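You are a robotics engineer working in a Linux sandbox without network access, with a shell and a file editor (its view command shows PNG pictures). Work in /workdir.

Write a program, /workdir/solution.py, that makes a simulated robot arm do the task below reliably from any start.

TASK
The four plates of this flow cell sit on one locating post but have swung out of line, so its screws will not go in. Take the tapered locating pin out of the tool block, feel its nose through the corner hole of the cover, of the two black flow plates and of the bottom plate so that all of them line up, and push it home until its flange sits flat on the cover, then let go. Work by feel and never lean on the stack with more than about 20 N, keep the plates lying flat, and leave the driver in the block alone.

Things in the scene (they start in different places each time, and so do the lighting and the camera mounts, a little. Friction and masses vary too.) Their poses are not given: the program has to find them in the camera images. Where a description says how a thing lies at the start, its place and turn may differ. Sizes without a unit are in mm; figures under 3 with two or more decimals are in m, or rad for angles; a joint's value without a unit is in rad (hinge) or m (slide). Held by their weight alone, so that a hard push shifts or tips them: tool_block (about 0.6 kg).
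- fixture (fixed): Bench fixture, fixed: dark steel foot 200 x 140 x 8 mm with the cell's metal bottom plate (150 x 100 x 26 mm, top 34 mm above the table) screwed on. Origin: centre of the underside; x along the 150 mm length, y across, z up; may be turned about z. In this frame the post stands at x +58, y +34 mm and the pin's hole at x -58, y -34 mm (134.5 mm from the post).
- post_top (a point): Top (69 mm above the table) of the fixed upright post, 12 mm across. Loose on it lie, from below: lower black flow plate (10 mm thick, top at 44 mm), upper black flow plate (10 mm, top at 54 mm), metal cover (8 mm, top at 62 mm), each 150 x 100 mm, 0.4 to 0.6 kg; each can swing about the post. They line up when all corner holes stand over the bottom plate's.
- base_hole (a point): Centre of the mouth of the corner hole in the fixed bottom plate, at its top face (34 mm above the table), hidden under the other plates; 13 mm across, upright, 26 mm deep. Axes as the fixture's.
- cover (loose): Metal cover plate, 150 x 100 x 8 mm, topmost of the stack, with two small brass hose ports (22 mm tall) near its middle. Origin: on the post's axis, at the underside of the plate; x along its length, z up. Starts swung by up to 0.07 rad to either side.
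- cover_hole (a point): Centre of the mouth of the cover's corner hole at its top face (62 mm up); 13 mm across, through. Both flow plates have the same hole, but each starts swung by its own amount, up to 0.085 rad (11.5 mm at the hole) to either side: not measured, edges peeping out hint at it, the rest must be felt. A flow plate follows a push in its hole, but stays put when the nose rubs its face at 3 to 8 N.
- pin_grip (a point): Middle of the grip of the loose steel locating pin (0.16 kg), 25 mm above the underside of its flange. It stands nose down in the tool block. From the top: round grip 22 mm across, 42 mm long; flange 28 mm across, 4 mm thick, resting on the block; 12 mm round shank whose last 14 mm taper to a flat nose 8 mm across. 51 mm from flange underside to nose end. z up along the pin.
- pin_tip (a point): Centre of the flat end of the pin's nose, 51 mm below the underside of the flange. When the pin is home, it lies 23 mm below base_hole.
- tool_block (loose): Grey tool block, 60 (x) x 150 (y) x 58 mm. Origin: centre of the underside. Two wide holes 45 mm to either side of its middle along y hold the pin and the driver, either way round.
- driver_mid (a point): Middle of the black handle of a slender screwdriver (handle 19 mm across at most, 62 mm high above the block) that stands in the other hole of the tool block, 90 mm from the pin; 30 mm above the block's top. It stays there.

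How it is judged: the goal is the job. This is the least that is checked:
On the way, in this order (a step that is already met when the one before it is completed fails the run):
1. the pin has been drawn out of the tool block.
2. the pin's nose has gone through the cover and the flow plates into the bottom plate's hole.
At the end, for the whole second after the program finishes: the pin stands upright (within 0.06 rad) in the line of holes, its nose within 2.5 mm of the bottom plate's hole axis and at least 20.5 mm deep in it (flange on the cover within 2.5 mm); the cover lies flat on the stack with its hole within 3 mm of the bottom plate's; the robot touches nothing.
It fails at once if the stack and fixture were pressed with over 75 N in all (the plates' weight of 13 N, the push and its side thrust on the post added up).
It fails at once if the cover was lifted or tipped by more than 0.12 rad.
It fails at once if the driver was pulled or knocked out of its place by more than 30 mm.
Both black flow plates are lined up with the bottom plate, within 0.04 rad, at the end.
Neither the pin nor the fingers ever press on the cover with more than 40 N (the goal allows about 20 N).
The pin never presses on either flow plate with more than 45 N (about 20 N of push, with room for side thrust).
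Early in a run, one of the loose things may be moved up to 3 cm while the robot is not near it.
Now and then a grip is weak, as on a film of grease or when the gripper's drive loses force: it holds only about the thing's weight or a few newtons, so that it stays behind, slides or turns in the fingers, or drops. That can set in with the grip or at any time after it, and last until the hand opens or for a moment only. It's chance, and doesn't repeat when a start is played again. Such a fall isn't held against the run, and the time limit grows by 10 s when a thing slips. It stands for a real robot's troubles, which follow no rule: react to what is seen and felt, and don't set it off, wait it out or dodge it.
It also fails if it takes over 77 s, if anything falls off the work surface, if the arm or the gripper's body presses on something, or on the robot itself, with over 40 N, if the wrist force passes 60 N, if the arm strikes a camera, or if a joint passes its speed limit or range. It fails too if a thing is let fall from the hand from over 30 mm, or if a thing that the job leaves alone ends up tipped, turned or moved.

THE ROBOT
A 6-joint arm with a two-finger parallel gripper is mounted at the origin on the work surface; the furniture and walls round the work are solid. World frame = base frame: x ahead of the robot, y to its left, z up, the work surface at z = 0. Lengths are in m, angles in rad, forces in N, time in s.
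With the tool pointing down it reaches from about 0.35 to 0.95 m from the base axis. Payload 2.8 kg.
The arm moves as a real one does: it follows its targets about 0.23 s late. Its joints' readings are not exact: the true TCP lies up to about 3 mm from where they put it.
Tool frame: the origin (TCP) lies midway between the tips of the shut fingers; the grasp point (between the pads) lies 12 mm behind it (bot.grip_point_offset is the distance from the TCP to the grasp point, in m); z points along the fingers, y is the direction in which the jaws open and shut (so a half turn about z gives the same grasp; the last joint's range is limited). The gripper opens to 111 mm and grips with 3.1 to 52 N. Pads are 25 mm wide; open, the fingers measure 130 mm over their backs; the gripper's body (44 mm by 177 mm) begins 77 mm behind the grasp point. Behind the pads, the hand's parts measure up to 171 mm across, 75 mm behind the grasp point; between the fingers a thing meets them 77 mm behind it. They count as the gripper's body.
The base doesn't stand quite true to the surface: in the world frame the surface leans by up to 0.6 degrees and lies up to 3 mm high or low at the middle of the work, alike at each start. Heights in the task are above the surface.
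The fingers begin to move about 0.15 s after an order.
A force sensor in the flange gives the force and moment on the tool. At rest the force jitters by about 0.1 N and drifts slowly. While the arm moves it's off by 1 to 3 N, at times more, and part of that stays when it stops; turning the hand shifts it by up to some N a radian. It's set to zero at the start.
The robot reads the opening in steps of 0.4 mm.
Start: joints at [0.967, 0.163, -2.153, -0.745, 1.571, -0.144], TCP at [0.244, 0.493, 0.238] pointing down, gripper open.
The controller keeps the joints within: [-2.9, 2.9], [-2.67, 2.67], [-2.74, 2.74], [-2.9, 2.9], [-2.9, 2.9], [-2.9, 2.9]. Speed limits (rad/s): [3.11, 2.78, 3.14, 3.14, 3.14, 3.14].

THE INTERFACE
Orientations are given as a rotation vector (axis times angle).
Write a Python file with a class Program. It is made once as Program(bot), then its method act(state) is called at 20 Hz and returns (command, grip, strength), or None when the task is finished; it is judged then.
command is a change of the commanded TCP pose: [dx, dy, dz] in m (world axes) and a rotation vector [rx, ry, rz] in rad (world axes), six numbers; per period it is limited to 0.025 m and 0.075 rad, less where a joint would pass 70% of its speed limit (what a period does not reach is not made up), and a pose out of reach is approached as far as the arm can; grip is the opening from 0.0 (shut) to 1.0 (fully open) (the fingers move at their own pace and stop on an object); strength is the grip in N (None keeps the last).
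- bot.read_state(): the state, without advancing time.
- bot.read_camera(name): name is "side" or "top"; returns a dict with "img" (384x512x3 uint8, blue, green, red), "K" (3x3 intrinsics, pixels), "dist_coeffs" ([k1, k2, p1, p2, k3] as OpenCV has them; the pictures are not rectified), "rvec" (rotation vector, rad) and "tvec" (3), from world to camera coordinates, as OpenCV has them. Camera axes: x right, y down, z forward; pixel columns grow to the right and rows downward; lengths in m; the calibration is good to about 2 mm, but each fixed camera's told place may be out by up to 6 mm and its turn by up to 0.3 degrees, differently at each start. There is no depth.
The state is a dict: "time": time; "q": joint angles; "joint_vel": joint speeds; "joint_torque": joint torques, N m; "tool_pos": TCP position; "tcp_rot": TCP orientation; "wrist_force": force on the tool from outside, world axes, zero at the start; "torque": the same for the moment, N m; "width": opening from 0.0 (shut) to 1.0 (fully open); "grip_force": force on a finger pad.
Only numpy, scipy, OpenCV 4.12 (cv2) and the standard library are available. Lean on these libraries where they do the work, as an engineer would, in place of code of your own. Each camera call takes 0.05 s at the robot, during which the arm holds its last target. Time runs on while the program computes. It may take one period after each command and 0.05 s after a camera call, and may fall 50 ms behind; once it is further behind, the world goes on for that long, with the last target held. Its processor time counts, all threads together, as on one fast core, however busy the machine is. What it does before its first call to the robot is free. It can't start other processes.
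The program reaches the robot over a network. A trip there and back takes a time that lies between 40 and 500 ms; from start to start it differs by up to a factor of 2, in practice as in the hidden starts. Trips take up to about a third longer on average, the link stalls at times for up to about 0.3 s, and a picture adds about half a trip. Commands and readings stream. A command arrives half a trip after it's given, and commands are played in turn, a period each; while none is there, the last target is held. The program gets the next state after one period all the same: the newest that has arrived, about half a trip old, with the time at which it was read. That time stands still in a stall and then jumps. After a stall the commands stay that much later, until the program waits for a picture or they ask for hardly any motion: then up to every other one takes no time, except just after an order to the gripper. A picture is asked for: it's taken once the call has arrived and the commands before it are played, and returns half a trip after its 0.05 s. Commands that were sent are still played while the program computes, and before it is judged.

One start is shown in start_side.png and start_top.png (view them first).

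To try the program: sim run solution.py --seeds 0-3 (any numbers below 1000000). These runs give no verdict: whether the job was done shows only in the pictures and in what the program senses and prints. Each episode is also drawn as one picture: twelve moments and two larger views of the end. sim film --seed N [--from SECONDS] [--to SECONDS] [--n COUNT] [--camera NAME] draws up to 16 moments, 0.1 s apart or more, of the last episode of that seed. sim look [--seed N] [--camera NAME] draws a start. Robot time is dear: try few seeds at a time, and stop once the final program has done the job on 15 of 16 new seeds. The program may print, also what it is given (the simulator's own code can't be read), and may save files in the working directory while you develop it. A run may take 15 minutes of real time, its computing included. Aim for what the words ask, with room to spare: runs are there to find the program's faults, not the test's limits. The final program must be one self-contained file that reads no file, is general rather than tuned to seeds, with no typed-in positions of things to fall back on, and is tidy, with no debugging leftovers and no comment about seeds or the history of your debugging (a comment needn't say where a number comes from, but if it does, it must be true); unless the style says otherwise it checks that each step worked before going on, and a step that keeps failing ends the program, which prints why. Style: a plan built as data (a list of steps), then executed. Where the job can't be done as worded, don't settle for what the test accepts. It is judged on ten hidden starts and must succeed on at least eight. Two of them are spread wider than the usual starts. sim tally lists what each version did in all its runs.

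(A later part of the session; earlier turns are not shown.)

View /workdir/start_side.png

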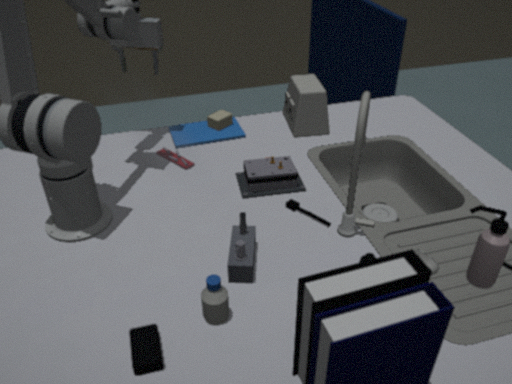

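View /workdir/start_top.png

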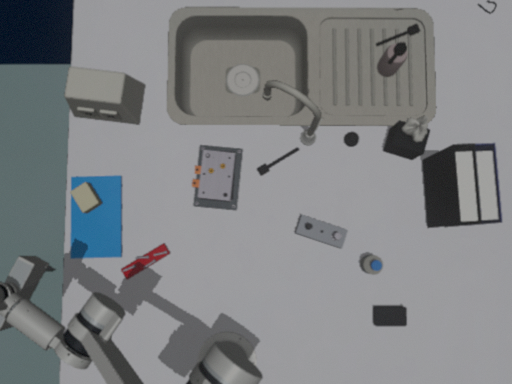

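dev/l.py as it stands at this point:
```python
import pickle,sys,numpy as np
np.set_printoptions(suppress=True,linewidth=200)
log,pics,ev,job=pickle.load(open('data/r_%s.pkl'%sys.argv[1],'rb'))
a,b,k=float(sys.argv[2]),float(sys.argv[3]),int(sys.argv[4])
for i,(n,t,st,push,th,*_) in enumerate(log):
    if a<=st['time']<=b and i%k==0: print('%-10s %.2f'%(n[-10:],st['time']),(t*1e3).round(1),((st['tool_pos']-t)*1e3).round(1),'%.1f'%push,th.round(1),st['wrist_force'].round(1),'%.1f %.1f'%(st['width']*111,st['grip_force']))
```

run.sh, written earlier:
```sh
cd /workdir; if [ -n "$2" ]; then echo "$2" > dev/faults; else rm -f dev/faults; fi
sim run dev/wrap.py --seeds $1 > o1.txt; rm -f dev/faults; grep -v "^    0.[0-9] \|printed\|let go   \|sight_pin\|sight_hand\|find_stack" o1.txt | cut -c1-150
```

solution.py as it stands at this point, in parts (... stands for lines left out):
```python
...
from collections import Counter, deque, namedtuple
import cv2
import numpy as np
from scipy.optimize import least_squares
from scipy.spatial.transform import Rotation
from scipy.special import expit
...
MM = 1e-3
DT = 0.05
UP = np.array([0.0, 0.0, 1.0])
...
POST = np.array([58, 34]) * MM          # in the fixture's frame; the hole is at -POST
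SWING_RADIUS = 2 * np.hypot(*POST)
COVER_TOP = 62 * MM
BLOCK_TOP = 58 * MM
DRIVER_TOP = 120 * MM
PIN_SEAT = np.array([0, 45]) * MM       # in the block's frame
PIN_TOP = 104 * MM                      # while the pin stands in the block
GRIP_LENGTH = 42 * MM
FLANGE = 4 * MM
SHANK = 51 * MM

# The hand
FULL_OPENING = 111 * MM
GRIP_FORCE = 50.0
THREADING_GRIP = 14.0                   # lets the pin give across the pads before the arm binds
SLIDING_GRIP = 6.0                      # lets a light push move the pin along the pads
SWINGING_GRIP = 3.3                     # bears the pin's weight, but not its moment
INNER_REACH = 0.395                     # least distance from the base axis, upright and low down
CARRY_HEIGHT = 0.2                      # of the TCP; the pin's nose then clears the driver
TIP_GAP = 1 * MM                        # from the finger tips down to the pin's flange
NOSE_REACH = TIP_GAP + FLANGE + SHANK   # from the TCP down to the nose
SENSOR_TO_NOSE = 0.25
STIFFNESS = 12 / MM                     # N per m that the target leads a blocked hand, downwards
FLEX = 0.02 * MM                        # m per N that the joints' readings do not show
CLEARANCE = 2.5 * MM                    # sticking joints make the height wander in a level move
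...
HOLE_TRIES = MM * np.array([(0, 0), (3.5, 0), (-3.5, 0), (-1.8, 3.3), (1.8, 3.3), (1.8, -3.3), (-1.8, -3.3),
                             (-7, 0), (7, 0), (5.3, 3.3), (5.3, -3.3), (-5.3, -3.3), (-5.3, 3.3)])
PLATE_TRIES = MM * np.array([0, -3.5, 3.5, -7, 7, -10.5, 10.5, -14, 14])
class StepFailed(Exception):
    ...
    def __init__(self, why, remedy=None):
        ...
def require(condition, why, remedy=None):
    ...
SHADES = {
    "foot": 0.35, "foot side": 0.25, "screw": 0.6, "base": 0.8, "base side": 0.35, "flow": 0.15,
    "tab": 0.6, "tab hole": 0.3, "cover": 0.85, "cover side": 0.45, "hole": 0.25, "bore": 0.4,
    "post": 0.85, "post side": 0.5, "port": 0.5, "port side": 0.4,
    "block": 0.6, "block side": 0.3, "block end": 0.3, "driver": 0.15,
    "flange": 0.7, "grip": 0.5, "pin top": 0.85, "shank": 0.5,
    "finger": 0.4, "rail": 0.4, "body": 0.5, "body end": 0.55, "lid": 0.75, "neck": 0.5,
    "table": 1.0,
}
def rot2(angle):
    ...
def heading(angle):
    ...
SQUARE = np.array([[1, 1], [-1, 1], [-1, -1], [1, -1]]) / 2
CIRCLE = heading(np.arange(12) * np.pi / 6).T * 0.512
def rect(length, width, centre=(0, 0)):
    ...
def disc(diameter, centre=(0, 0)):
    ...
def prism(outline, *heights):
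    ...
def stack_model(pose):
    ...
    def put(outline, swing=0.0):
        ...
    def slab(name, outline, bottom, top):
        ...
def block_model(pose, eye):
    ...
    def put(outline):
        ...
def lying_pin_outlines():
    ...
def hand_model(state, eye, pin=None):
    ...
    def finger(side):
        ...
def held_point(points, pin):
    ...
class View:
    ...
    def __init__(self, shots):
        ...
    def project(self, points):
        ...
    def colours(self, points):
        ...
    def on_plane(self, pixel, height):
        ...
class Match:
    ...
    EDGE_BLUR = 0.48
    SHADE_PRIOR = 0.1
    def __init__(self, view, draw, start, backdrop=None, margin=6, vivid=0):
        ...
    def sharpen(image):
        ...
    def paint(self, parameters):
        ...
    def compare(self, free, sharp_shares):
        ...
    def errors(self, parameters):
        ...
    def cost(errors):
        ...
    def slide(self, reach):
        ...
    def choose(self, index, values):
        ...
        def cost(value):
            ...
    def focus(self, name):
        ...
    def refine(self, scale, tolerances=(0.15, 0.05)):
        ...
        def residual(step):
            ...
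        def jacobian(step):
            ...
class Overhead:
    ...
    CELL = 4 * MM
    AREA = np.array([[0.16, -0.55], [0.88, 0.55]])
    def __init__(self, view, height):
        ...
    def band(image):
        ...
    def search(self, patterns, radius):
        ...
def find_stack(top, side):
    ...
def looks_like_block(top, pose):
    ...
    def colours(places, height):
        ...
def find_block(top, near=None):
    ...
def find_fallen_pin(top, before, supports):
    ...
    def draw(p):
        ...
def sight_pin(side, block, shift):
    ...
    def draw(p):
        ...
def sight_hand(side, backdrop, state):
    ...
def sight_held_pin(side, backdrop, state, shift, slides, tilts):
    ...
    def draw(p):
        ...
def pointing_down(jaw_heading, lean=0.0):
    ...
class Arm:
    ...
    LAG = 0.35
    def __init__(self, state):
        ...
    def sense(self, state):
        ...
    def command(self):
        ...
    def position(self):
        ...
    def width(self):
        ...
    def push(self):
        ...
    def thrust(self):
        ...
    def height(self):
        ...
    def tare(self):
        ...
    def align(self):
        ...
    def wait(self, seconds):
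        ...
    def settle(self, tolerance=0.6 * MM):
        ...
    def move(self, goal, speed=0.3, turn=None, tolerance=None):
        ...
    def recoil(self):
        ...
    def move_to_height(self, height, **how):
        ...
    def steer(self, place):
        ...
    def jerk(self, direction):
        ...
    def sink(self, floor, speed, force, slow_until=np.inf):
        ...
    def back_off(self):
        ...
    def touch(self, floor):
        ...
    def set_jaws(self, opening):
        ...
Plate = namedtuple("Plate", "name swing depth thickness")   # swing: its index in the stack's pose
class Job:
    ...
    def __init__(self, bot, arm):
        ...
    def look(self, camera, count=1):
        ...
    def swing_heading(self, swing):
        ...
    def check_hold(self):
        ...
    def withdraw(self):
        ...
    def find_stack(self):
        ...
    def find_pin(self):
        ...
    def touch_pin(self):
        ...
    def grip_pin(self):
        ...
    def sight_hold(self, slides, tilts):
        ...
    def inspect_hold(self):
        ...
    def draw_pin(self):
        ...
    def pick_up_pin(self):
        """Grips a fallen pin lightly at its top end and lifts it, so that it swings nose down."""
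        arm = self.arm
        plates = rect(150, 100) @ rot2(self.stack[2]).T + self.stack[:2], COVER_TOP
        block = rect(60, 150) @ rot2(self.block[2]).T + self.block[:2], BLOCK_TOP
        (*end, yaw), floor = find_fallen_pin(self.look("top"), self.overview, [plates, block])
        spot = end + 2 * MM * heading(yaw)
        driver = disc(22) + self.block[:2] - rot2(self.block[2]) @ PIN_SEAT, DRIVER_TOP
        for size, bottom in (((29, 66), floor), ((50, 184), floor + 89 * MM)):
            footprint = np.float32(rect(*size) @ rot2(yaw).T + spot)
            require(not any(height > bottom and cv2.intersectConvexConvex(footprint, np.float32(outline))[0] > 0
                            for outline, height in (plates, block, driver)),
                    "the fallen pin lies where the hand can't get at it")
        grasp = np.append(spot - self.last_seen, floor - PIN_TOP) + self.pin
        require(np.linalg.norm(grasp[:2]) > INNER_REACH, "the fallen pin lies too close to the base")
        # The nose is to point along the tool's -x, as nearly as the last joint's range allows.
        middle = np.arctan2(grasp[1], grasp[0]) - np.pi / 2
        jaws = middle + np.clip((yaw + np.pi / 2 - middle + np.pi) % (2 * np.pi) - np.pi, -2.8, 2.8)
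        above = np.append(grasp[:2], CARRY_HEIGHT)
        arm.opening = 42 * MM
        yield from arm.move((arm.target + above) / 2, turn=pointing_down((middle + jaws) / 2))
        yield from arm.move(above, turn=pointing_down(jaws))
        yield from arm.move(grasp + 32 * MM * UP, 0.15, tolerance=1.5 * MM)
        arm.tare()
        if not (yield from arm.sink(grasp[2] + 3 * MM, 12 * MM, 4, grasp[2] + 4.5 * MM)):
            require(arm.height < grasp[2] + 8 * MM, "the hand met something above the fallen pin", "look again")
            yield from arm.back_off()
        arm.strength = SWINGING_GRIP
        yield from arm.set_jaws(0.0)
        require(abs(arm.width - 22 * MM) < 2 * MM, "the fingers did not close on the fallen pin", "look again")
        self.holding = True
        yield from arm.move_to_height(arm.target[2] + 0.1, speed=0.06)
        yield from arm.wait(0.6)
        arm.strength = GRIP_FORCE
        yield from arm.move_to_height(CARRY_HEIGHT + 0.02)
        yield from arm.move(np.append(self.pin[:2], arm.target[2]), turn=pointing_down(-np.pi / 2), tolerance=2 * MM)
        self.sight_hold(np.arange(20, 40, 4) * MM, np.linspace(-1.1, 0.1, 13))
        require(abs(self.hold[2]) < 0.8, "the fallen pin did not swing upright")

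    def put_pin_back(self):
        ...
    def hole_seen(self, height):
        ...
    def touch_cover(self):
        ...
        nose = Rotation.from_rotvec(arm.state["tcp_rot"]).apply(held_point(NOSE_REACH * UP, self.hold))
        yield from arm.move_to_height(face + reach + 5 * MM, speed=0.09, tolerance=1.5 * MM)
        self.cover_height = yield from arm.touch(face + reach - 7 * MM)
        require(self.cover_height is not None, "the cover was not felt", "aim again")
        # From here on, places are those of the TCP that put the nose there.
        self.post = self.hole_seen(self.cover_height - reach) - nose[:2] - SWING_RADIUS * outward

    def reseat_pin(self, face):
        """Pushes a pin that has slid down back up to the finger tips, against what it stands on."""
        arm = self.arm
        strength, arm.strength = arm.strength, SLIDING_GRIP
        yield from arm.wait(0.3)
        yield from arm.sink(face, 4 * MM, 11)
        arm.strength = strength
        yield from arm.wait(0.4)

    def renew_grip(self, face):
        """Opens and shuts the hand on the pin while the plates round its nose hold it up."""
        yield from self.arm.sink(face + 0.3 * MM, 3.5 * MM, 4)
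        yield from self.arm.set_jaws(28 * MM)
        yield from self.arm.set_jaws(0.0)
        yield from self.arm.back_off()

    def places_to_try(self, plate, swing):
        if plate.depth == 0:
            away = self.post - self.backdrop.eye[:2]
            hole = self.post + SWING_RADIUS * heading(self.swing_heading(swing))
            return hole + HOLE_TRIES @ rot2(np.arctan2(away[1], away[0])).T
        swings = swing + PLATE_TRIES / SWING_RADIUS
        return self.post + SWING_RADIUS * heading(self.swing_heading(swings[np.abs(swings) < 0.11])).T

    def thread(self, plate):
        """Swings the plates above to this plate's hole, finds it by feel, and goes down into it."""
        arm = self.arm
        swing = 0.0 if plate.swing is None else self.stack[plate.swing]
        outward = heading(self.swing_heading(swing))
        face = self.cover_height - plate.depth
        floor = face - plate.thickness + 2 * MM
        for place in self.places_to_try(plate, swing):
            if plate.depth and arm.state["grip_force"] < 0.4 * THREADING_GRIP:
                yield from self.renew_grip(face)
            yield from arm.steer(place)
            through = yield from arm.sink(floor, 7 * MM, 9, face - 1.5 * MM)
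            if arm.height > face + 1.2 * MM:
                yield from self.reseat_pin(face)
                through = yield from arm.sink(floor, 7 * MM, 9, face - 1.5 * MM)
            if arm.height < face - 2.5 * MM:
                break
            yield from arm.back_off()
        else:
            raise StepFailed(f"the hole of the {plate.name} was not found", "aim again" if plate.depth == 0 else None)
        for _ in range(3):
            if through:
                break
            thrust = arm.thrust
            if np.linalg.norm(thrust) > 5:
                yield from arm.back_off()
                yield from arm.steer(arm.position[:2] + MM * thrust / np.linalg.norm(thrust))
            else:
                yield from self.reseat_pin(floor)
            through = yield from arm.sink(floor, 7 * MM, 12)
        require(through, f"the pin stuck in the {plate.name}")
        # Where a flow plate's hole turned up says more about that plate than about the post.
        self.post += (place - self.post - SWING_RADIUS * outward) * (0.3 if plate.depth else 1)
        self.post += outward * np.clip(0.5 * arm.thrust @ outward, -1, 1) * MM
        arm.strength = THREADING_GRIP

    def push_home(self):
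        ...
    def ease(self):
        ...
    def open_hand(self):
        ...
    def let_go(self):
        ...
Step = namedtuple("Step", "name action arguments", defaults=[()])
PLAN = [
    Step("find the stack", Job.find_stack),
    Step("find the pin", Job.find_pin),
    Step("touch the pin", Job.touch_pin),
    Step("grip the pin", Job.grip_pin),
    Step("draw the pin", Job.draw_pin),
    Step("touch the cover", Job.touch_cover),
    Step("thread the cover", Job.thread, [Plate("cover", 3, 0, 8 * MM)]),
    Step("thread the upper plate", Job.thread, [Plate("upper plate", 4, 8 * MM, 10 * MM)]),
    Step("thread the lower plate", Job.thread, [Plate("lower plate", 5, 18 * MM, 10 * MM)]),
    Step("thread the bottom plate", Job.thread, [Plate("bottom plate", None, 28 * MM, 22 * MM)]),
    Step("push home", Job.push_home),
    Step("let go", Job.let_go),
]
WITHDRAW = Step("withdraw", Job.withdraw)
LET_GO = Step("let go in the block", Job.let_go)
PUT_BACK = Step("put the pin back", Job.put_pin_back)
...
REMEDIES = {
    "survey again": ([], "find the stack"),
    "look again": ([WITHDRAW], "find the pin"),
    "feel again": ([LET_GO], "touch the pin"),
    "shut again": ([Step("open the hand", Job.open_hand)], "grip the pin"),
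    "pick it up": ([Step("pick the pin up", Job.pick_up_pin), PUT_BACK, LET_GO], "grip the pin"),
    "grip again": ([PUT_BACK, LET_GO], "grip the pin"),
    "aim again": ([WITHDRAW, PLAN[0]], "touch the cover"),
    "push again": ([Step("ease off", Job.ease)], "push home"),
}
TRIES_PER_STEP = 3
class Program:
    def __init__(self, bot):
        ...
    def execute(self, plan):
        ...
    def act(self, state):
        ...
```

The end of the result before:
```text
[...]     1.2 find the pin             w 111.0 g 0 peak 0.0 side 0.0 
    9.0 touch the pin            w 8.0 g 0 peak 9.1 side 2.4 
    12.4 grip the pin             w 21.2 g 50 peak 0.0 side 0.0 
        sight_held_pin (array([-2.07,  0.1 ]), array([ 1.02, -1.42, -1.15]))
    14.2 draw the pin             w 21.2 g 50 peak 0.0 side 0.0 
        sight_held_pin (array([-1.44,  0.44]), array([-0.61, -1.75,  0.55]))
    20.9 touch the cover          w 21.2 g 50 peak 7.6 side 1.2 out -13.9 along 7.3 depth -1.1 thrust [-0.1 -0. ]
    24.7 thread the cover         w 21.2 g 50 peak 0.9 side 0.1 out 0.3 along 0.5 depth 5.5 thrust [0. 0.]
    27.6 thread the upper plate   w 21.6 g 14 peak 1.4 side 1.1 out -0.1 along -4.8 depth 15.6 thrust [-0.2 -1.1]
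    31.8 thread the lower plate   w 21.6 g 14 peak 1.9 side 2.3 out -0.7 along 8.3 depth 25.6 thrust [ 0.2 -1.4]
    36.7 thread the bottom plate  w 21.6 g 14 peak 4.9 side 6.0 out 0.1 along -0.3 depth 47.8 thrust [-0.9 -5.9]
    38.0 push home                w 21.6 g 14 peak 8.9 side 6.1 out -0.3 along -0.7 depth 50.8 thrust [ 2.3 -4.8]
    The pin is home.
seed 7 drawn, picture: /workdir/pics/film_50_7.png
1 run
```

```bash
cd /workdir && echo 0.485 > dev/lean; bash dev/run.sh 16; rm dev/lean; bash dev/run.sh 18 "[('touch the cover',0.9,'open',.04)]"; bash dev/run.sh 19 "[('thread the upper plate',0.2,3.1,40)]"
```

```text
seed 16: ran (43.64 s, 0.42 s of it while the program computed)
  peaks (forces smoothed over 0.04 s; joint_speed as a share of its limit): {'wrist_N': 17.21, 'joint_speed': 0.26}
    id 8545bdde
        find_block [ 373.33 -223.45    3.04]
    1.3 find the pin             w 111.0 g 0 peak 0.0 side 0.0 
    9.2 touch the pin            w 8.0 g 0 peak 8.2 side 1.6 
    12.7 grip the pin             w 21.2 g 50 peak 0.0 side 0.0 
        sight_held_pin (array([0.32, 2.11]), array([-1.95, -0.26, 18.33]))
    14.3 draw the pin             w 21.2 g 50 peak 0.0 side 0.0 
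        sight_held_pin (array([0.55, 1.27]), array([-0.49,  0.24, 15.92]))
    21.0 touch the cover          w 21.2 g 50 peak 7.9 side 2.4 out -19.0 along 7.2 depth -1.3 thrust [0.1 0. ]
    25.1 thread the cover         w 21.2 g 50 peak 0.5 side 0.3 out 0.2 along 9.0 depth 5.5 thrust [0. 0.]
    29.5 thread the upper plate   w 21.6 g 14 peak 0.7 side 0.7 out 0.1 along 5.5 depth 15.6 thrust [-0.1  0.2]
    33.2 thread the lower plate   w 21.6 g 14 peak 1.3 side 2.2 out 0.0 along 9.3 depth 25.7 thrust [-0.2 -0.2]
    39.4 thread the bottom plate  w 21.6 g 14 peak 1.1 side 2.4 out -0.0 along -0.0 depth 47.6 thrust [0.2 0.5]
    40.9 push home                w 21.6 g 14 peak 8.1 side 4.1 out -0.3 along 0.1 depth 50.8 thrust [ 3.9 -1.4]
    The pin is home.
seed 16 drawn, picture: /workdir/pics/film_51_16.png
1 run
seed 18: ran (54.02 s, 0.42 s of it while the program computed)
  peaks (forces smoothed over 0.04 s; joint_speed as a share of its limit): {'wrist_N': 21.3, 'joint_speed': 0.5}
    id a9c8cc80
    FAULT ('touch the cover', 0.9, 'open', 0.04)
        find_block [ 466.66 -130.07    0.12]
    1.1 find the pin             w 111.0 g 0 peak 0.0 side 0.0 
    8.1 touch the pin            w 8.0 g 0 peak 9.6 side 2.4 
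    11.5 grip the pin             w 21.2 g 50 peak 0.0 side 0.0 
        sight_held_pin (array([-1.25, -1.2 ]), array([-0.89, -3.2 ,  0.66]))
    13.2 draw the pin             w 21.2 g 50 peak 0.0 side 0.0 
        GRIP 14.42 0.0 w 23.5
    'touch the cover': the pin has slipped out of the fingers; will look again.
    14.6 touch the cover          w 11.6 g 0 peak 2.7 side 0.6 
        find_block None
    'find the pin': no pin is to be seen in the block; will pick it up.
        find_fallen_pin (array([ 0.5 ,  0.14, -1.48]), 0.0)
    16.7 withdraw                 w 0.4 g 0 peak 0.0 side 0.0 
    'pick the pin up': the pin has slipped out of the fingers; will look again.
    31.7 pick the pin up          w 11.2 g 0 peak 13.0 side 6.6 
        find_block None
    'find the pin': no pin is to be seen in the block; will pick it up.
        find_fallen_pin (array([ 0.53,  0.12, -3.09]), 0.0)
    34.4 withdraw                 w 0.4 g 0 peak 0.0 side 0.0 
    'pick the pin up': the pin has slipped out of the fingers; will look again.
    49.4 pick the pin up          w 13.6 g 0 peak 17.4 side 11.2 
        find_block None
    Stopped at 'find the pin': no pin is to be seen in the block.
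    52.2 withdraw                 w 0.4 g 0 peak 0.0 side 0.0 
seed 18 drawn, picture: /workdir/pics/film_52_18.png
1 run
seed 19: ran (52.33 s, 0.61 s of it while the program computed)
  peaks (forces smoothed over 0.04 s; joint_speed as a share of its limit): {'wrist_N': 13.59, 'joint_speed': 0.26}
    id dde9b7d1
    FAULT ('thread the upper plate', 0.2, 3.1, 40)
        find_block [ 391.09 -158.55   -2.74]
    1.1 find the pin             w 111.0 g 0 peak 0.0 side 0.0 
    8.8 touch the pin            w 8.0 g 0 peak 11.5 side 2.6 
    12.4 grip the pin             w 21.2 g 50 peak 0.0 side 0.0 
        sight_held_pin (array([0.08, 0.68]), array([ 0.28, -1.92, -0.89]))
    14.2 draw the pin             w 21.2 g 50 peak 0.0 side 0.0 
        sight_held_pin (array([-0.14,  0.63]), array([ 0.09, -1.28, -1.23]))
    20.3 touch the cover          w 21.2 g 50 peak 8.3 side 1.4 out -13.9 along 3.2 depth -1.0 thrust [-0. -0.]
    24.9 thread the cover         w 21.2 g 50 peak 1.5 side 0.2 out 0.1 along 1.7 depth 5.8 thrust [ 0. -0.]
        GRIP 25.38 3.1 w 22.0
    28.2 thread the upper plate   w 22.0 g 3 peak 2.8 side 0.8 out 0.2 along -1.8 depth 15.7 thrust [0.  0.6]
        GRIP 29.07 0.0 w 23.5
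        MISS 29.7 out -0.2 along -1.6 depth 17.48  [-0.05  1.38]
        MISS 32.5 out -0.4 along 0.6 depth 17.55  [ 0.72 -4.64]
        MISS 35.9 out -1.2 along -2.6 depth 17.35  [0.85 2.34]
        MISS 39.5 out -0.4 along 4.4 depth 16.54  [ 0.74 -3.93]
        MISS 43.3 out -1.5 along -6.4 depth 15.51  [1.49 3.07]
        MISS 46.5 out -0.5 along 8.0 depth 13.79  [ 0.31 -4.38]
    'thread the lower plate': the pin has slipped out of the fingers; will look again.
    47.9 thread the lower plate   w 14.8 g 12 peak 22.7 side 6.1 out -0.5 along -8.8 depth 10.2 thrust [1.4 1.7]
        find_block None
    'find the pin': no pin is to be seen in the block; will pick it up.
    Stopped at 'pick the pin up': the fallen pin is not to be seen.
    50.4 withdraw                 w 0.4 g 0 peak 0.0 side 0.0 out 380.0 along -126.7 depth -120.8 thrust [-0. -0.]
seed 19 drawn, picture: /workdir/pics/film_53_19.png
1 run
```

View /workdir/pics/film_53_19.png

View /workdir/pics/film_52_18.png

```bash
cd /workdir && python3 dev/l.py dde9b7d1 27.5 34 2; python3 dev/l.py a9c8cc80 22 32 4
```

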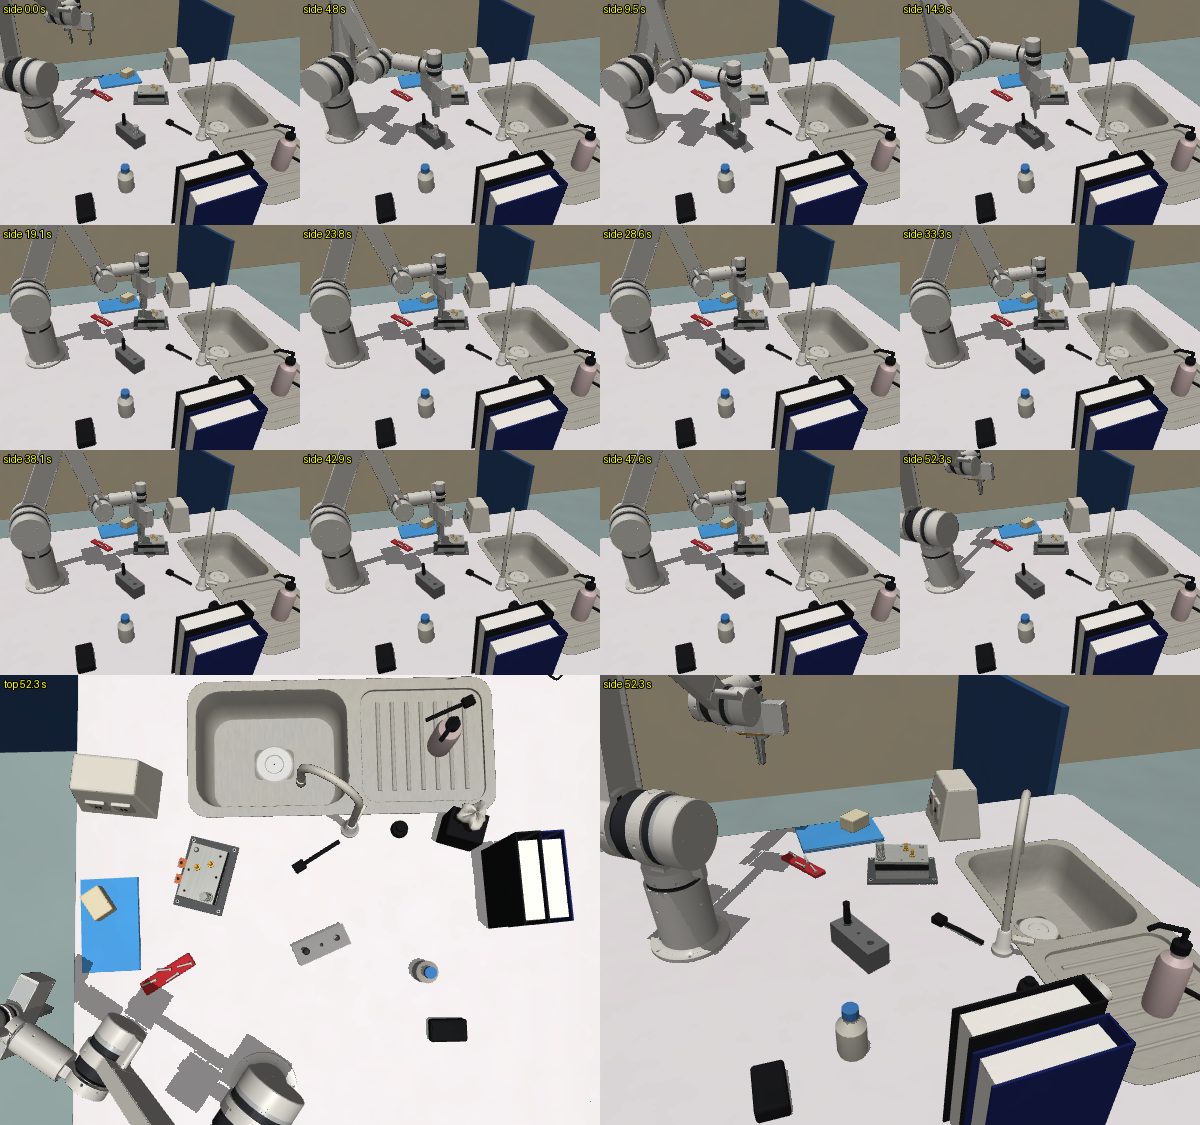

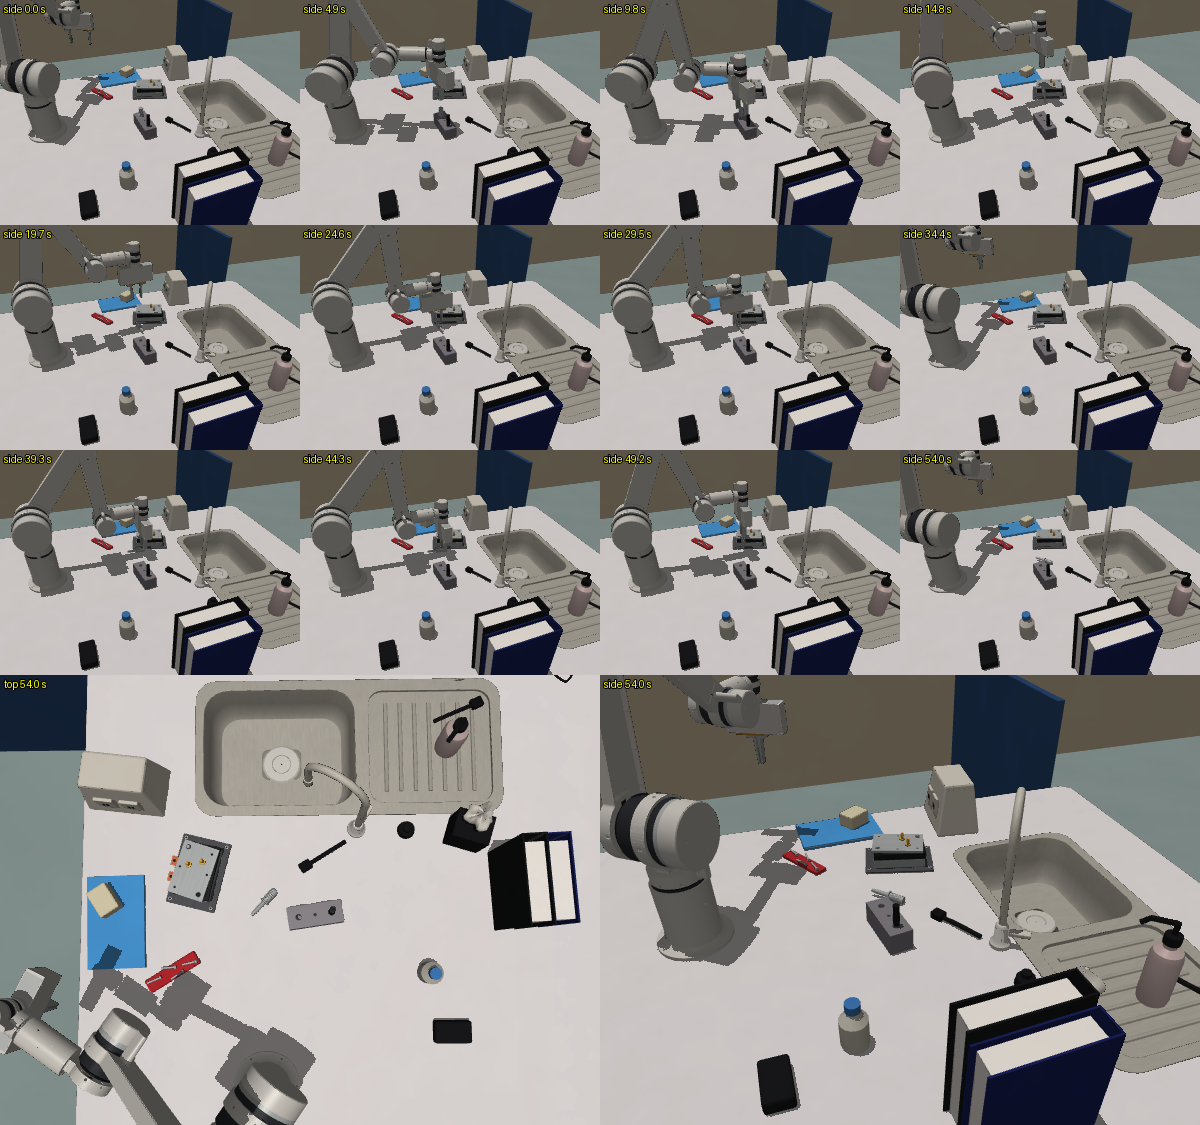

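```text
pper plate 27.52 [518.4 137.1 102.4] [0.3 0.  2.8] 1.6 [ 0.  -0.8] [ 1.7 -1.  -1.5] 22.0 3.1
pper plate 27.62 [518.4 137.1 101.7] [-0.3 -0.   2.5] 1.0 [ 0.2 -0.5] [ 1.3 -0.4 -2.1] 22.0 3.1
pper plate 27.73 [518.4 137.1 101. ] [-0.2 -0.   2.6] 1.5 [ 0.1 -0.6] [ 1.6 -0.5 -1.6] 22.0 3.1
pper plate 27.82 [518.4 137.1 100.3] [-0.1 -0.   2.7] 1.3 [ 0.1 -0.6] [ 1.4 -0.5 -1.9] 22.0 3.1
pper plate 27.93 [518.4 137.1  99.9] [-0.   0.   2.5] 2.2 [-0.  -0.6] [ 1.2 -1.1 -0.9] 22.0 3.1
pper plate 28.02 [518.4 137.1 100. ] [0.1 0.  1.9] 1.9 [-0.1 -0.6] [ 0.8 -0.8 -1.2] 22.0 3.1
pper plate 28.12 [518.4 137.1 100. ] [0.2 0.  1.3] 1.7 [-0.2 -0.6] [ 0.7 -1.3 -1.4] 22.0 3.1
ower plate 28.23 [518.4 137.1  99.8] [-0.2 -0.   0.6] 1.1 [ 0.1 -0.6] [ 0.2 -1.2 -2. ] 22.0 3.1
ower plate 28.32 [518.4 137.1  99.4] [-0.4 -0.   0.4] 1.2 [ 0.2 -0.5] [ 0.8 -1.1 -1.9] 22.0 3.1
ower plate 28.43 [518.4 137.1  99.1] [-0.3 -0.   0.8] 1.5 [ 0.1 -0.5] [ 0.6 -1.3 -1.6] 22.0 3.1
ower plate 28.52 [518.4 137.1  98.7] [-0.2 -0.   1. ] 1.4 [ 0.1 -0.5] [ 1.  -1.  -1.7] 22.0 3.1
ower plate 28.62 [518.4 137.1  98.4] [-0.1 -0.   1.1] 1.1 [ 0.  -0.4] [ 1. -1. -2.] 22.0 3.1
ower plate 28.73 [518.4 137.1  98.4] [-0.1  0.   0.8] 0.8 [ 0.1 -0.4] [ 1.  -1.6 -2.3] 22.0 3.1
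ower plate 28.82 [518.4 137.1  98.4] [-0.1 -0.1  0.4] 0.7 [ 0. -0.] [ 0.5 -1.  -2.4] 22.0 3.1
ower plate 28.93 [518.4 137.1  98.4] [-0.1 -0.1  0.1] 0.9 [ 0. -0.] [ 0.4 -0.3 -2.2] 22.0 3.1
ower plate 29.02 [518.4 137.1  98.4] [-0.  -0.1 -0. ] 0.9 [ 0.  -0.1] [ 0.6 -1.  -2.2] 21.6 14.0
ower plate 29.12 [518.4 137.1  98.4] [ 0.1 -0.1  0.2] 2.5 [-0.  0.] [ 0.9 -0.4 -0.6] 26.3 0.0
ower plate 29.23 [518.4 137.1  98.4] [ 0.1 -0.1  0.2] 2.5 [-0.  -0.1] [ 1.  -0.8 -0.6] 27.9 0.0
ower plate 29.32 [518.4 137.1  98.4] [ 0.1 -0.1  0.2] 2.6 [0. 0.] [ 1.  -0.4 -0.5] 27.9 0.0
ower plate 29.43 [518.4 137.1  98.4] [ 0.1 -0.1  0.2] 2.4 [-0.  0.] [ 1.1 -0.6 -0.8] 27.9 0.0
ower plate 29.52 [518.4 137.1  98.4] [ 0.1 -0.1  0.2] 2.4 [0. 0.] [ 1.1 -0.4 -0.7] 27.9 0.0
ower plate 29.62 [518.4 137.1  98.4] [ 0.2 -0.1  0.2] 4.1 [ 0.3 -0.9] [ 1.3 -1.2  1. ] 21.6 12.1
ower plate 29.73 [518.4 137.1 104.6] [ 0.2 -0.1 -6.1] 4.4 [ 0.4 -1.3] [ 1.2 -2.   1.2] 21.2 14.0
ower plate 29.82 [518.4 137.1 104.6] [ 0.2 -0.1 -6.1] 4.3 [ 0.4 -1.3] [ 1.6 -2.1  1.2] 21.2 14.0
ower plate 29.93 [518.4 137.1 101.1] [ 0.2 -0.1 -2.6] 4.5 [ 0.4 -1.3] [ 1.3 -2.1  1.3] 21.2 14.0
ower plate 30.02 [518.4 137.1 101.1] [-0.7 -0.2 -2.4] 0.4 [ 0.8 -1.1] [ 2.  -2.4 -2.7] 21.2 14.0
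ower plate 30.12 [518.7 135.9 101.1] [-1.1  0.9 -0.6] 1.2 [ 0.4 -0.8] [ 1.9 -2.  -1.9] 21.2 14.0
ower plate 30.23 [519.  134.8 101.1] [-1.2  2.1 -0. ] 0.8 [ 0.4 -0.7] [ 1.8 -1.4 -2.3] 21.2 14.0
ower plate 30.32 [519.  134.8 101.1] [-1.2  2.1 -0. ] 0.7 [ 0.3 -0.7] [ 1.6 -1.3 -2.4] 21.2 14.0
ower plate 30.43 [519.  134.8 101.1] [-1.2  2.1 -0. ] 0.7 [ 0.4 -0.8] [ 2.  -1.  -2.5] 21.2 14.0
ower plate 30.52 [519.  134.8 101.1] [-1.2  2.1 -0. ] 0.6 [ 0.4 -0.8] [ 2.  -1.3 -2.5] 21.2 14.0
ower plate 30.62 [519.  134.8 101.1] [-1.2  2.1 -0. ] 0.6 [ 0.4 -0.8] [ 1.7 -0.9 -2.5] 21.2 14.0
ower plate 30.73 [519.  134.8 101.1] [-1.2  2.1 -0. ] 0.5 [ 0.4 -0.7] [ 1.7 -1.2 -2.6] 21.2 14.0
ower plate 30.82 [519.  134.8 101.1] [-1.2  2.1 -0. ] 0.7 [ 0.4 -0.7] [ 1.8 -1.5 -2.4] 21.2 14.0
ower plate 30.93 [519.  134.8 101.1] [-1.1  1.5 -0. ] 0.9 [0.  0.5] [ 1.1 -0.2 -2.2] 21.2 14.0
ower plate 31.02 [519.  134.8 101.1] [-0.9  0.9 -0. ] 0.7 [-0.3  1.8] [ 0.5  0.8 -2.4] 21.2 14.0
ower plate 31.12 [519.  134.8 101.1] [-0.8  0.5  0. ] 0.9 [-0.4  2.5] [ 0.7  2.2 -2.2] 21.2 14.0
ower plate 31.23 [519.  134.8 101.1] [-0.7  0.3 -0. ] 1.3 [-0.6  2.9] [ 0.5  2.6 -1.8] 21.2 14.0
ower plate 31.32 [519.  134.8 101. ] [-0.7  0.1  0.2] 1.4 [-0.6  3.1] [ 0.6  2.9 -1.7] 21.2 14.0
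ower plate 31.43 [519.  134.8 100.6] [-0.7  0.1  0.5] 0.9 [-0.7  3.3] [ 0.6  2.9 -2.2] 21.2 14.0
ower plate 31.52 [519.  134.8 100.3] [-0.7  0.   0.9] 1.1 [-0.7  3.3] [ 0.7  3.  -2. ] 21.2 14.0
ower plate 31.62 [519.  134.8  99.9] [-0.4 -0.   1.5] 0.1 [-0.8  3.3] [ 0.8  2.8 -3. ] 21.2 14.0
ower plate 31.73 [519.  134.8  99.7] [-0.1  0.   1.6] 1.8 [-0.8  3.5] [ 0.3  3.1 -1.3] 21.2 14.0
ower plate 31.82 [519.  134.8  99.3] [-0.3  0.   1.2] 1.4 [-0.8  3.5] [ 0.2  3.  -1.7] 21.2 14.0
ower plate 31.93 [519.  134.8  99. ] [-0.3  0.   0.9] 1.8 [-0.8  3.4] [ 0.8  3.5 -1.3] 21.2 14.0
ower plate 32.02 [519.  134.8  98.6] [-0.3  0.   0.9] 1.8 [-0.9  3.5] [ 1.   3.4 -1.3] 21.2 14.0
ower plate 32.12 [519.  134.8  98.3] [-0.2  0.   1. ] 1.6 [-0.9  3.5] [ 1.1  3.3 -1.5] 21.2 14.0
ower plate 32.23 [519.  134.8  97.9] [-0.1  0.   1.1] 1.8 [-0.9  3.6] [ 0.8  3.3 -1.3] 21.2 14.0
ower plate 32.33 [519.  134.8  97.6] [-0.1  0.   1.1] 1.8 [-0.9  3.6] [ 0.7  2.9 -1.4] 21.2 14.0
ower plate 32.42 [519.  134.8  97.2] [0.1 0.1 1.2] 4.1 [-1.2  4. ] [-0.3  3.4  1. ] 21.2 14.0
ower plate 32.52 [519.  134.8 104.6] [ 0.3  0.1 -6.2] 7.5 [-1.9  4.3] [-1.8  3.6  4.4] 21.2 14.0
ower plate 32.62 [519.  134.8 104.6] [ 0.6  0.2 -6.2] 10.3 [-2.5  4. ] [-2.8  3.5  7.2] 21.2 14.0
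ower plate 32.73 [519.  134.8 101.1] [ 0.6  0.2 -2.7] 11.3 [-2.7  4. ] [-2.8  3.4  8.2] 21.2 14.0
ower plate 32.83 [519.  134.8 101.1] [-0.2  0.1 -2.6] 3.0 [-0.4  3.4] [-0.6  2.7 -0.1] 21.2 14.0
ower plate 32.92 [518.8 135.7 101.1] [-0.6 -0.8 -1.3] -0.2 [-0.6  2.9] [-0.1  2.8 -3.3] 21.2 14.0
ower plate 33.02 [518.1 138.2 101.1] [ 0.4 -3.3 -0.5] 0.1 [-0.6  3. ] [ 0.3  2.4 -3.1] 21.2 14.0
ower plate 33.12 [518.1 138.2 101.1] [ 0.4 -3.3 -0.5] -0.0 [-0.6  3. ] [ 0.2  2.4 -3.2] 21.2 14.0
ower plate 33.23 [518.1 138.2 101.1] [ 0.4 -3.3 -0.5] 0.2 [-0.6  3. ] [ 0.1  2.4 -3. ] 21.2 14.0
ower plate 33.33 [518.1 138.2 101.1] [ 0.4 -3.3 -0.5] 0.1 [-0.6  3. ] [ 0.4  2.5 -3. ] 21.2 14.0
ower plate 33.42 [518.1 138.2 101.1] [ 0.4 -3.3 -0.5] 0.1 [-0.6  2.9] [ 0.3  2.7 -3. ] 21.2 14.0
ower plate 33.52 [518.1 138.2 101.1] [ 0.3 -2.9 -0.5] 0.2 [-0.4  1.9] [ 1.1  1.4 -2.9] 21.2 14.0
ower plate 33.62 [518.1 138.2 101.1] [ 0.6 -1.8 -0.1] 1.3 [-0.   0.4] [ 1.4  0.1 -1.8] 21.2 14.0
ower plate 33.73 [518.1 138.2 101.1] [ 0.6 -1.1  0. ] 0.5 [ 0.3 -1. ] [ 1.2 -1.8 -2.6] 21.2 14.0
ower plate 33.83 [518.1 138.2 101.1] [ 0.5 -0.8  0. ] 0.9 [ 0.4 -1.5] [ 1.5 -1.9 -2.2] 21.2 14.0
ower plate 33.92 [518.1 138.2 101.1] [ 0.5 -0.6  0. ] 1.2 [ 0.6 -1.9] [ 1.9 -2.6 -2. ] 21.2 14.1
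the pin up 22.05 [495.4 131.1  27.1] [-0.7 -0.1  0.7] 0.5 [-0.1 -0.1] [ 0.  -2.   0.3] 41.9 0.0
the pin up 22.25 [495.4 131.1  26.4] [-0.9 -0.1  0.7] 0.1 [-0.  0.] [ 0.2 -2.3 -0.1] 41.9 0.0
the pin up 22.45 [495.4 131.1  25.7] [-1.  -0.2  0.6] 0.9 [-0.  -0.1] [-0.1 -2.3  0.7] 41.9 0.0
the pin up 22.66 [495.4 131.1  25. ] [-1.2 -0.2  0.5] 0.3 [-0. -0.] [-0.3 -2.4  0.1] 41.9 0.0
the pin up 22.85 [495.4 131.1  24.3] [-1.3 -0.2  0.5] 0.2 [-0. -0.] [-0.5 -2.6  0. ] 41.9 0.0
the pin up 23.05 [495.4 131.1  23.6] [-0.5 -0.1  0.8] 0.3 [0. 0.] [ 0.3 -2.3  0.1] 41.9 0.0
the pin up 23.25 [495.4 131.1  22.9] [-0.2 -0.1  0.9] -0.5 [0. 0.] [-0.3 -2.4 -0.7] 41.9 0.0
the pin up 23.45 [495.4 131.1  22.2] [-0.1 -0.1  1. ] 0.1 [-0.1  0. ] [-0.5 -2.5 -0.1] 41.9 0.0
the pin up 23.65 [495.4 131.1  21.5] [-0.1 -0.1  1. ] 0.3 [-0. -0.] [-1.1 -2.1  0.1] 41.9 0.0
the pin up 23.85 [495.4 131.1  20.8] [-0.1 -0.1  1. ] 0.5 [-0.1 -0. ] [-0.5 -2.1  0.4] 41.9 0.0
the pin up 24.05 [495.4 131.1  20.1] [-0.1 -0.1  1. ] 0.3 [-0.1  0. ] [-0.3 -2.6  0.1] 41.9 0.0
the pin up 24.25 [495.4 131.1  19.4] [-0.1 -0.1  1. ] -0.0 [0. 0.] [-0.6 -2.2 -0.2] 41.9 0.0
the pin up 24.45 [495.4 131.1  18.7] [-0.1 -0.1  1. ] 0.6 [-0.1 -0. ] [-0.2 -1.7  0.4] 41.9 0.0
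the pin up 24.66 [495.4 131.1  18. ] [-0.1 -0.1  1. ] 0.3 [-0.1 -0. ] [-0.2 -2.6  0.1] 41.9 0.0
the pin up 24.85 [495.4 131.1  17.3] [-0.1 -0.1  1. ] 0.6 [-0.1 -0.1] [ 0.2 -2.5  0.4] 41.9 0.0
the pin up 25.05 [495.4 131.1  16.6] [-0.1 -0.1  1. ] 0.6 [-0.  -0.1] [ 0.9 -2.4  0.4] 41.9 0.0
the pin up 25.25 [495.4 131.1  15.9] [-0.1 -0.1  1. ] 0.5 [-0.1 -0. ] [ 0.4 -1.9  0.3] 41.9 0.0
the pin up 25.46 [495.4 131.1  15.2] [-0.1 -0.1  1. ] 0.6 [-0.1 -0. ] [-0.1 -2.   0.4] 41.9 0.0
the pin up 25.65 [495.4 131.1  14.5] [-0.1 -0.1  1. ] 0.7 [-0.1 -0.1] [-0.2 -1.9  0.5] 41.9 0.0
the pin up 25.85 [495.4 131.1  13.8] [-0.1 -0.1  1. ] 1.3 [-0.1 -0.1] [ 0.1 -2.   1.1] 41.9 0.0
the pin up 26.05 [495.4 131.1  13.1] [-0.1 -0.1  1. ] 0.8 [-0.  -0.1] [-0.1 -2.   0.6] 41.9 0.0
the pin up 26.26 [495.4 131.1  12.4] [-0.1 -0.1  1. ] 0.9 [-0.1 -0.1] [-0.8 -1.6  0.7] 41.9 0.0
the pin up 26.45 [495.4 131.1  11.7] [-0.1 -0.1  1. ] 0.4 [-0.  -0.1] [-0.2 -2.3  0.2] 41.9 0.0
the pin up 26.66 [495.4 131.1  11. ] [-0.1 -0.1  1. ] 0.2 [-0.1 -0. ] [-1.4 -2.5  0. ] 41.9 0.0
the pin up 26.85 [495.4 131.1  10.3] [-0.1 -0.1  1. ] 0.6 [-0.1 -0. ] [-0.8 -1.8  0.4] 41.9 0.0
the pin up 27.05 [495.4 131.1   9.6] [-0.1 -0.1  1. ] 0.6 [-0.1 -0.1] [-0.8 -1.9  0.4] 41.9 0.0
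the pin up 27.25 [495.4 131.1   8.9] [-0.1 -0.1  1. ] -0.1 [-0. -0.] [-1.1 -1.8 -0.3] 41.9 0.0
the pin up 27.45 [495.4 131.1   8.2] [-0.1 -0.1  1. ] 0.4 [-0. -0.] [-0.3 -2.3  0.2] 41.9 0.0
the pin up 27.66 [495.4 131.1   7.5] [-0.1 -0.2  1. ] -0.2 [0. 0.] [-0.  -2.  -0.4] 41.9 0.0
the pin up 27.86 [495.4 131.1   6.8] [-0.1 -0.2  1. ] 1.0 [-0.1 -0.1] [-0.2 -2.4  0.8] 41.9 0.0
the pin up 28.05 [495.4 131.1   6.1] [-0.1 -0.2  1. ] 0.5 [-0.  -0.1] [-0.3 -2.1  0.3] 41.9 0.0
the pin up 28.25 [495.4 131.1   5.4] [-0.  -0.2  1. ] 0.5 [-0. -0.] [-0.1 -2.4  0.3] 41.9 0.0
the pin up 28.45 [495.4 131.1  12.2] [ 0.1 -0.2 -6.2] 12.3 [-6.3 -0.8] [-9.1 -3.6 12.1] 41.9 6.0
the pin up 28.65 [495.4 131.1   8.7] [ 0.6 -0.2 -1.5] 0.1 [-0.1 -0. ] [-0.7 -2.3 -0.1] 41.9 0.0
the pin up 28.85 [495.4 131.1   8.7] [ 1.2 -0.1  0.6] 0.1 [-0.  0.] [-0.4 -2.3 -0.1] 41.9 0.0
the pin up 29.05 [495.4 131.1   8.7] [ 1.1 -0.1  0.5] -0.3 [-0.  0.] [-0.6 -2.4 -0.5] 28.7 0.0
the pin up 29.25 [495.4 131.1   8.7] [ 1.  -0.1  0.5] 0.5 [0.2 0.2] [-0.1 -2.4  0.3] 21.6 3.3
the pin up 29.45 [495.4 131.1  12.5] [ 1.  -0.1 -3.4] 0.8 [0.4 0.2] [ 0.1 -2.   0.6] 21.6 3.3
the pin up 29.65 [495.4 131.1  22.7] [  0.5  -0.2 -13.4] -0.7 [ 0.1 -0. ] [-0.3 -1.9 -0.9] 21.6 3.2
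the pin up 29.85 [495.4 131.1  37.3] [ -0.3  -0.2 -21.1] -1.2 [-0. -0.] [-1.2 -2.5 -1.4] 21.6 3.3
the pin up 30.06 [495.4 131.1  54.3] [  0.1  -0.2 -24.7] -1.3 [ 0.  -0.1] [ 0.1 -3.  -1.5] 21.2 3.3
the pin up 30.26 [495.4 131.1  71.8] [  0.2  -0.2 -26.5] -1.9 [ 0. -0.] [ 1.5 -1.7 -2.1] 21.2 3.3
the pin up 30.41 [495.4 131.1  87.8] [  0.3  -0.  -29.7] -1.3 [ 0.  -0.1] [-0.9 -2.1 -1.4] 21.2 3.3
the pin up 30.65 [495.4 131.1 100.5] [  0.5   0.  -23.1] -1.8 [0.1 0. ] [ 0.1 -2.2 -2. ] 21.2 3.3
the pin up 30.85 [495.4 131.1 107.7] [ -1.7  -0.2 -20.2] -1.0 [-0.  -0.1] [ 0.3 -2.5 -1.2] 21.2 3.3
the pin up 31.05 [495.4 131.1 108.7] [-3.  -0.3 -9.8] -0.8 [-0.2  0.1] [-0.9 -2.  -1. ] 21.2 3.3
the pin up 31.26 [495.4 131.1 108.7] [-1.  -0.1 -2.1] -0.8 [ 0.  -0.1] [-0.5 -2.5 -1. ] 21.2 3.3
the pin up 31.45 [495.4 131.1 108.7] [-0.7 -0.1 -1.1] -1.6 [-0.  -0.1] [-0.4 -3.2 -1.8] 21.2 3.3
the pin up 31.65 [495.4 131.1 114.9] [-0.4 -0.1 -6.8] -1.1 [-0.1 -0. ] [ 0.2 -2.2 -1.3] 21.2 3.3
withdraw   31.85 [495.4 131.1 131. ] [ -0.4  -0.1 -21.9] -0.0 [-0. -0.] [-1.3 -2.  -0.2] 0.4 0.0
```

```bash
cd /workdir && python3 - <<'E'
s=open('solution.py').read()
def rep(a,b):
    global s
    assert s.count(a)==1,a
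    s=s.replace(a,b)
rep("SLIDING_GRIP = 6.0","SLIDING_GRIP = 4.5")
a=s.index("    def reseat_pin(self, face):"); b=s.index("    def places_to_try")
s=s[:a]+'''    def reseat_pin(self):
        """Follows a pin that has slid, until it stands on something with the finger tips on its flange."""
        arm = self.arm
        strength, arm.strength = arm.strength, SLIDING_GRIP
        yield from arm.wait(0.3)
        yield from arm.sink(self.cover_height - SHANK, 4 * MM, 11)
        arm.strength = strength
        yield from arm.wait(0.4)

    def renew_grip(self):
        """Opens and shuts the hand on the pin while the plates round its shank hold it up."""
        yield from self.reseat_pin()
        yield from self.arm.back_off()
        yield from self.arm.set_jaws(34 * MM)
        yield from self.arm.set_jaws(0.0)

'''+s[b:]
a=s.index("        floor = face - plate.thickness + 2 * MM"); b=s.index("        # Where a flow plate's hole")
s=s[:a]+'''        inside, floor = face - 2.5 * MM, face - plate.thickness + 2 * MM
        if plate.depth > TAPER and arm.state["grip_force"] < 0.4 * THREADING_GRIP:
            yield from self.renew_grip()
        for place in self.places_to_try(plate, swing):
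            if arm.height > inside:
                yield from arm.steer(place)
                yield from arm.sink(floor, 7 * MM, 9, face - 1.5 * MM)
            if arm.height > face + 1.2 * MM:
                yield from self.reseat_pin()
            if arm.height < inside:
                break
            yield from arm.back_off()
        else:
            raise StepFailed(f"the hole of the {plate.name} was not found", "aim again" if plate.depth == 0 else None)
        for _ in range(3):
            if arm.height < floor + MM:
                break
            thrust = arm.thrust
            if np.linalg.norm(thrust) > 5:
                yield from arm.back_off()
                yield from arm.steer(arm.position[:2] + MM * thrust / np.linalg.norm(thrust))
                yield from arm.sink(floor, 7 * MM, 12)
            else:
                yield from self.reseat_pin()
        require(arm.height < floor + MM, f"the pin stuck in the {plate.name}")
        if arm.push > 9:
            yield from arm.back_off()
'''+s[b:]
rep("SHANK = 51 * MM\n","SHANK = 51 * MM\nTAPER = 14 * MM\n")
rep("arm.opening = 42 * MM","arm.opening = 38 * MM")
rep("""        if not (yield from arm.sink(grasp[2] + 3 * MM, 12 * MM, 4, grasp[2] + 4.5 * MM)):
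            require(arm.height < grasp[2] + 8 * MM, "the hand met something above the fallen pin", "look again")
            yield from arm.back_off()
""","""        require((yield from arm.sink(grasp[2] + 14 * MM, 12 * MM, 4)), "the hand met something", "look again")
        ground = yield from arm.touch(grasp[2] + 2.5 * MM)
        if ground is not None:
            yield from arm.move_to_height(ground + MM, tolerance=0.6 * MM)
""")
rep("""        yield from arm.move_to_height(arm.target[2] + 0.1, speed=0.06)
        yield from arm.wait(0.6)
""","""        yield from arm.move_to_height(grasp[2] + 0.102, speed=0.06)
        yield from arm.wait(0.6)
        # It now hangs by its rim. Set down on its nose, it slides up between the pads.
        yield from arm.sink(grasp[2] + 0.072, 15 * MM, 12)
        yield from arm.wait(0.3)
""")
rep("np.arange(20, 40, 4) * MM, np.linspace(-1.1","np.arange(4, 36, 4) * MM, np.linspace(-1.1")
open('solution.py','w').write(s)
E
bash dev/run.sh 18 "[('touch the cover',0.9,'open',.04)]"; bash dev/run.sh 19 "[('thread the upper plate',0.2,3.1,40)]"
```

```text
seed 18: stopped at 77.00 s: out of time (77.0 s, 0.51 s of it while the program computed)
  peaks (forces smoothed over 0.04 s; joint_speed as a share of its limit): {'wrist_N': 15.95, 'joint_speed': 0.52}
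    id 634f02a3
    FAULT ('touch the cover', 0.9, 'open', 0.04)
        find_block [ 466.66 -130.07    0.12]
    1.1 find the pin             w 111.0 g 0 peak 0.0 side 0.0 
    8.1 touch the pin            w 8.0 g 0 peak 9.6 side 1.9 
    'grip the pin': the grip is weak; will shut again.
    11.5 grip the pin             w 21.6 g 30 peak 0.0 side 0.0 
    12.2 open the hand            w 49.9 g 0 peak 0.0 side 0.0 
    14.5 grip the pin             w 21.2 g 50 peak 0.0 side 0.0 
        sight_held_pin (array([-1.26, -1.15]), array([-3.6 , -1.89,  5.41]))
    16.3 draw the pin             w 21.2 g 50 peak 0.0 side 0.0 
        GRIP 17.48 0.0 w 23.9
    'touch the cover': the pin has slipped out of the fingers; will look again.
    17.6 touch the cover          w 11.6 g 0 peak 3.3 side 0.5 
        find_block None
    'find the pin': no pin is to be seen in the block; will pick it up.
        find_fallen_pin (array([ 0.49,  0.14, -1.43]), 0.0)
    19.7 withdraw                 w 0.4 g 0 peak 0.0 side 0.0 
        sight_held_pin (array([-1.71, -1.13]), array([ 2.03, 15.95, -9.87]))
    41.6 pick the pin up          w 21.2 g 50 peak 12.7 side 6.5 
    49.1 put the pin back         w 21.2 g 50 peak 1.3 side 1.4 
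    50.4 let go in the block      w 49.9 g 0 peak 0.0 side 0.0 
    54.2 grip the pin             w 21.2 g 50 peak 0.0 side 0.0 
        sight_held_pin (array([-1.21, -1.25]), array([-5.13, -2.35, 10.47]))
    56.0 draw the pin             w 21.2 g 50 peak 0.0 side 0.0 
        sight_held_pin (array([-1.09, -1.04]), array([-1.26, -2.12,  3.5 ]))
    61.6 touch the cover          w 21.2 g 50 peak 6.2 side 0.6 out -16.2 along -6.1 depth -1.3 thrust [-0.1  0.1]
    65.4 thread the cover         w 21.2 g 50 peak 1.2 side 0.2 out 0.3 along -9.1 depth 5.5 thrust [-0. -0.]
    68.7 thread the upper plate   w 21.6 g 14 peak 1.0 side 1.6 out 0.1 along 6.0 depth 15.6 thrust [-0.4 -1.1]
    72.0 thread the lower plate   w 21.6 g 14 peak 1.4 side 1.8 out -0.2 along 2.1 depth 25.6 thrust [-0.6  1.3]
    76.3 thread the bottom plate  w 21.6 g 14 peak 1.8 side 2.2 out -0.6 along 0.1 depth 47.6 thrust [-0.2  0.6]
seed 18 drawn, picture: /workdir/pics/film_54_18.png
1 run
seed 19: ran (46.33 s, 0.48 s of it while the program computed)
  peaks (forces smoothed over 0.04 s; joint_speed as a share of its limit): {'wrist_N': 15.15, 'joint_speed': 0.26}
    id aa8102be
    FAULT ('thread the upper plate', 0.2, 3.1, 40)
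        find_block [ 391.1  -158.53   -2.74]
    1.2 find the pin             w 111.0 g 0 peak 0.0 side 0.0 
    8.8 touch the pin            w 8.0 g 0 peak 11.1 side 3.1 
    12.4 grip the pin             w 21.2 g 50 peak 0.0 side 0.0 
        sight_held_pin (array([0.08, 0.68]), array([ 0.42, -1.91, -0.86]))
    14.2 draw the pin             w 21.2 g 50 peak 0.0 side 0.0 
        sight_held_pin (array([-0.15,  0.7 ]), array([ 0.42, -1.45, -1.48]))
    20.3 touch the cover          w 21.2 g 50 peak 9.3 side 1.5 out -14.0 along 3.5 depth -1.7 thrust [-0. -0.]
    25.0 thread the cover         w 21.2 g 50 peak 2.2 side 0.2 out 0.1 along 1.8 depth 5.7 thrust [ 0.1 -0. ]
    28.3 thread the upper plate   w 22.0 g 3 peak 2.4 side 0.7 out 0.1 along -1.8 depth 15.7 thrust [0.2 0.6]
        MISS 38.1 out -0.4 along -1.6 depth 50.86  [1.34 3.03]
        GRIP 38.77 0.0 w 23.9
    39.6 thread the lower plate   w 21.6 g 14 peak 9.9 side 4.1 out -0.1 along -1.7 depth 48.1 thrust [-0.1  4.1]
    'push home': the flange did not come down on the cover; will push again.
    40.5 push home                w 21.6 g 14 peak 13.0 side 4.3 out -0.1 along -1.7 depth 48.0 thrust [0.4 4.3]
    40.9 ease off                 w 21.6 g 14 peak 0.0 side 0.0 out 0.5 along -1.7 depth 46.6 thrust [-1.4  4.5]
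    43.8 push home                w 21.6 g 15 peak 7.1 side 5.8 out -0.2 along -1.6 depth 51.8 thrust [0.4 5.8]
    The pin is home.
seed 19 drawn, picture: /workdir/pics/film_55_19.png
1 run
```

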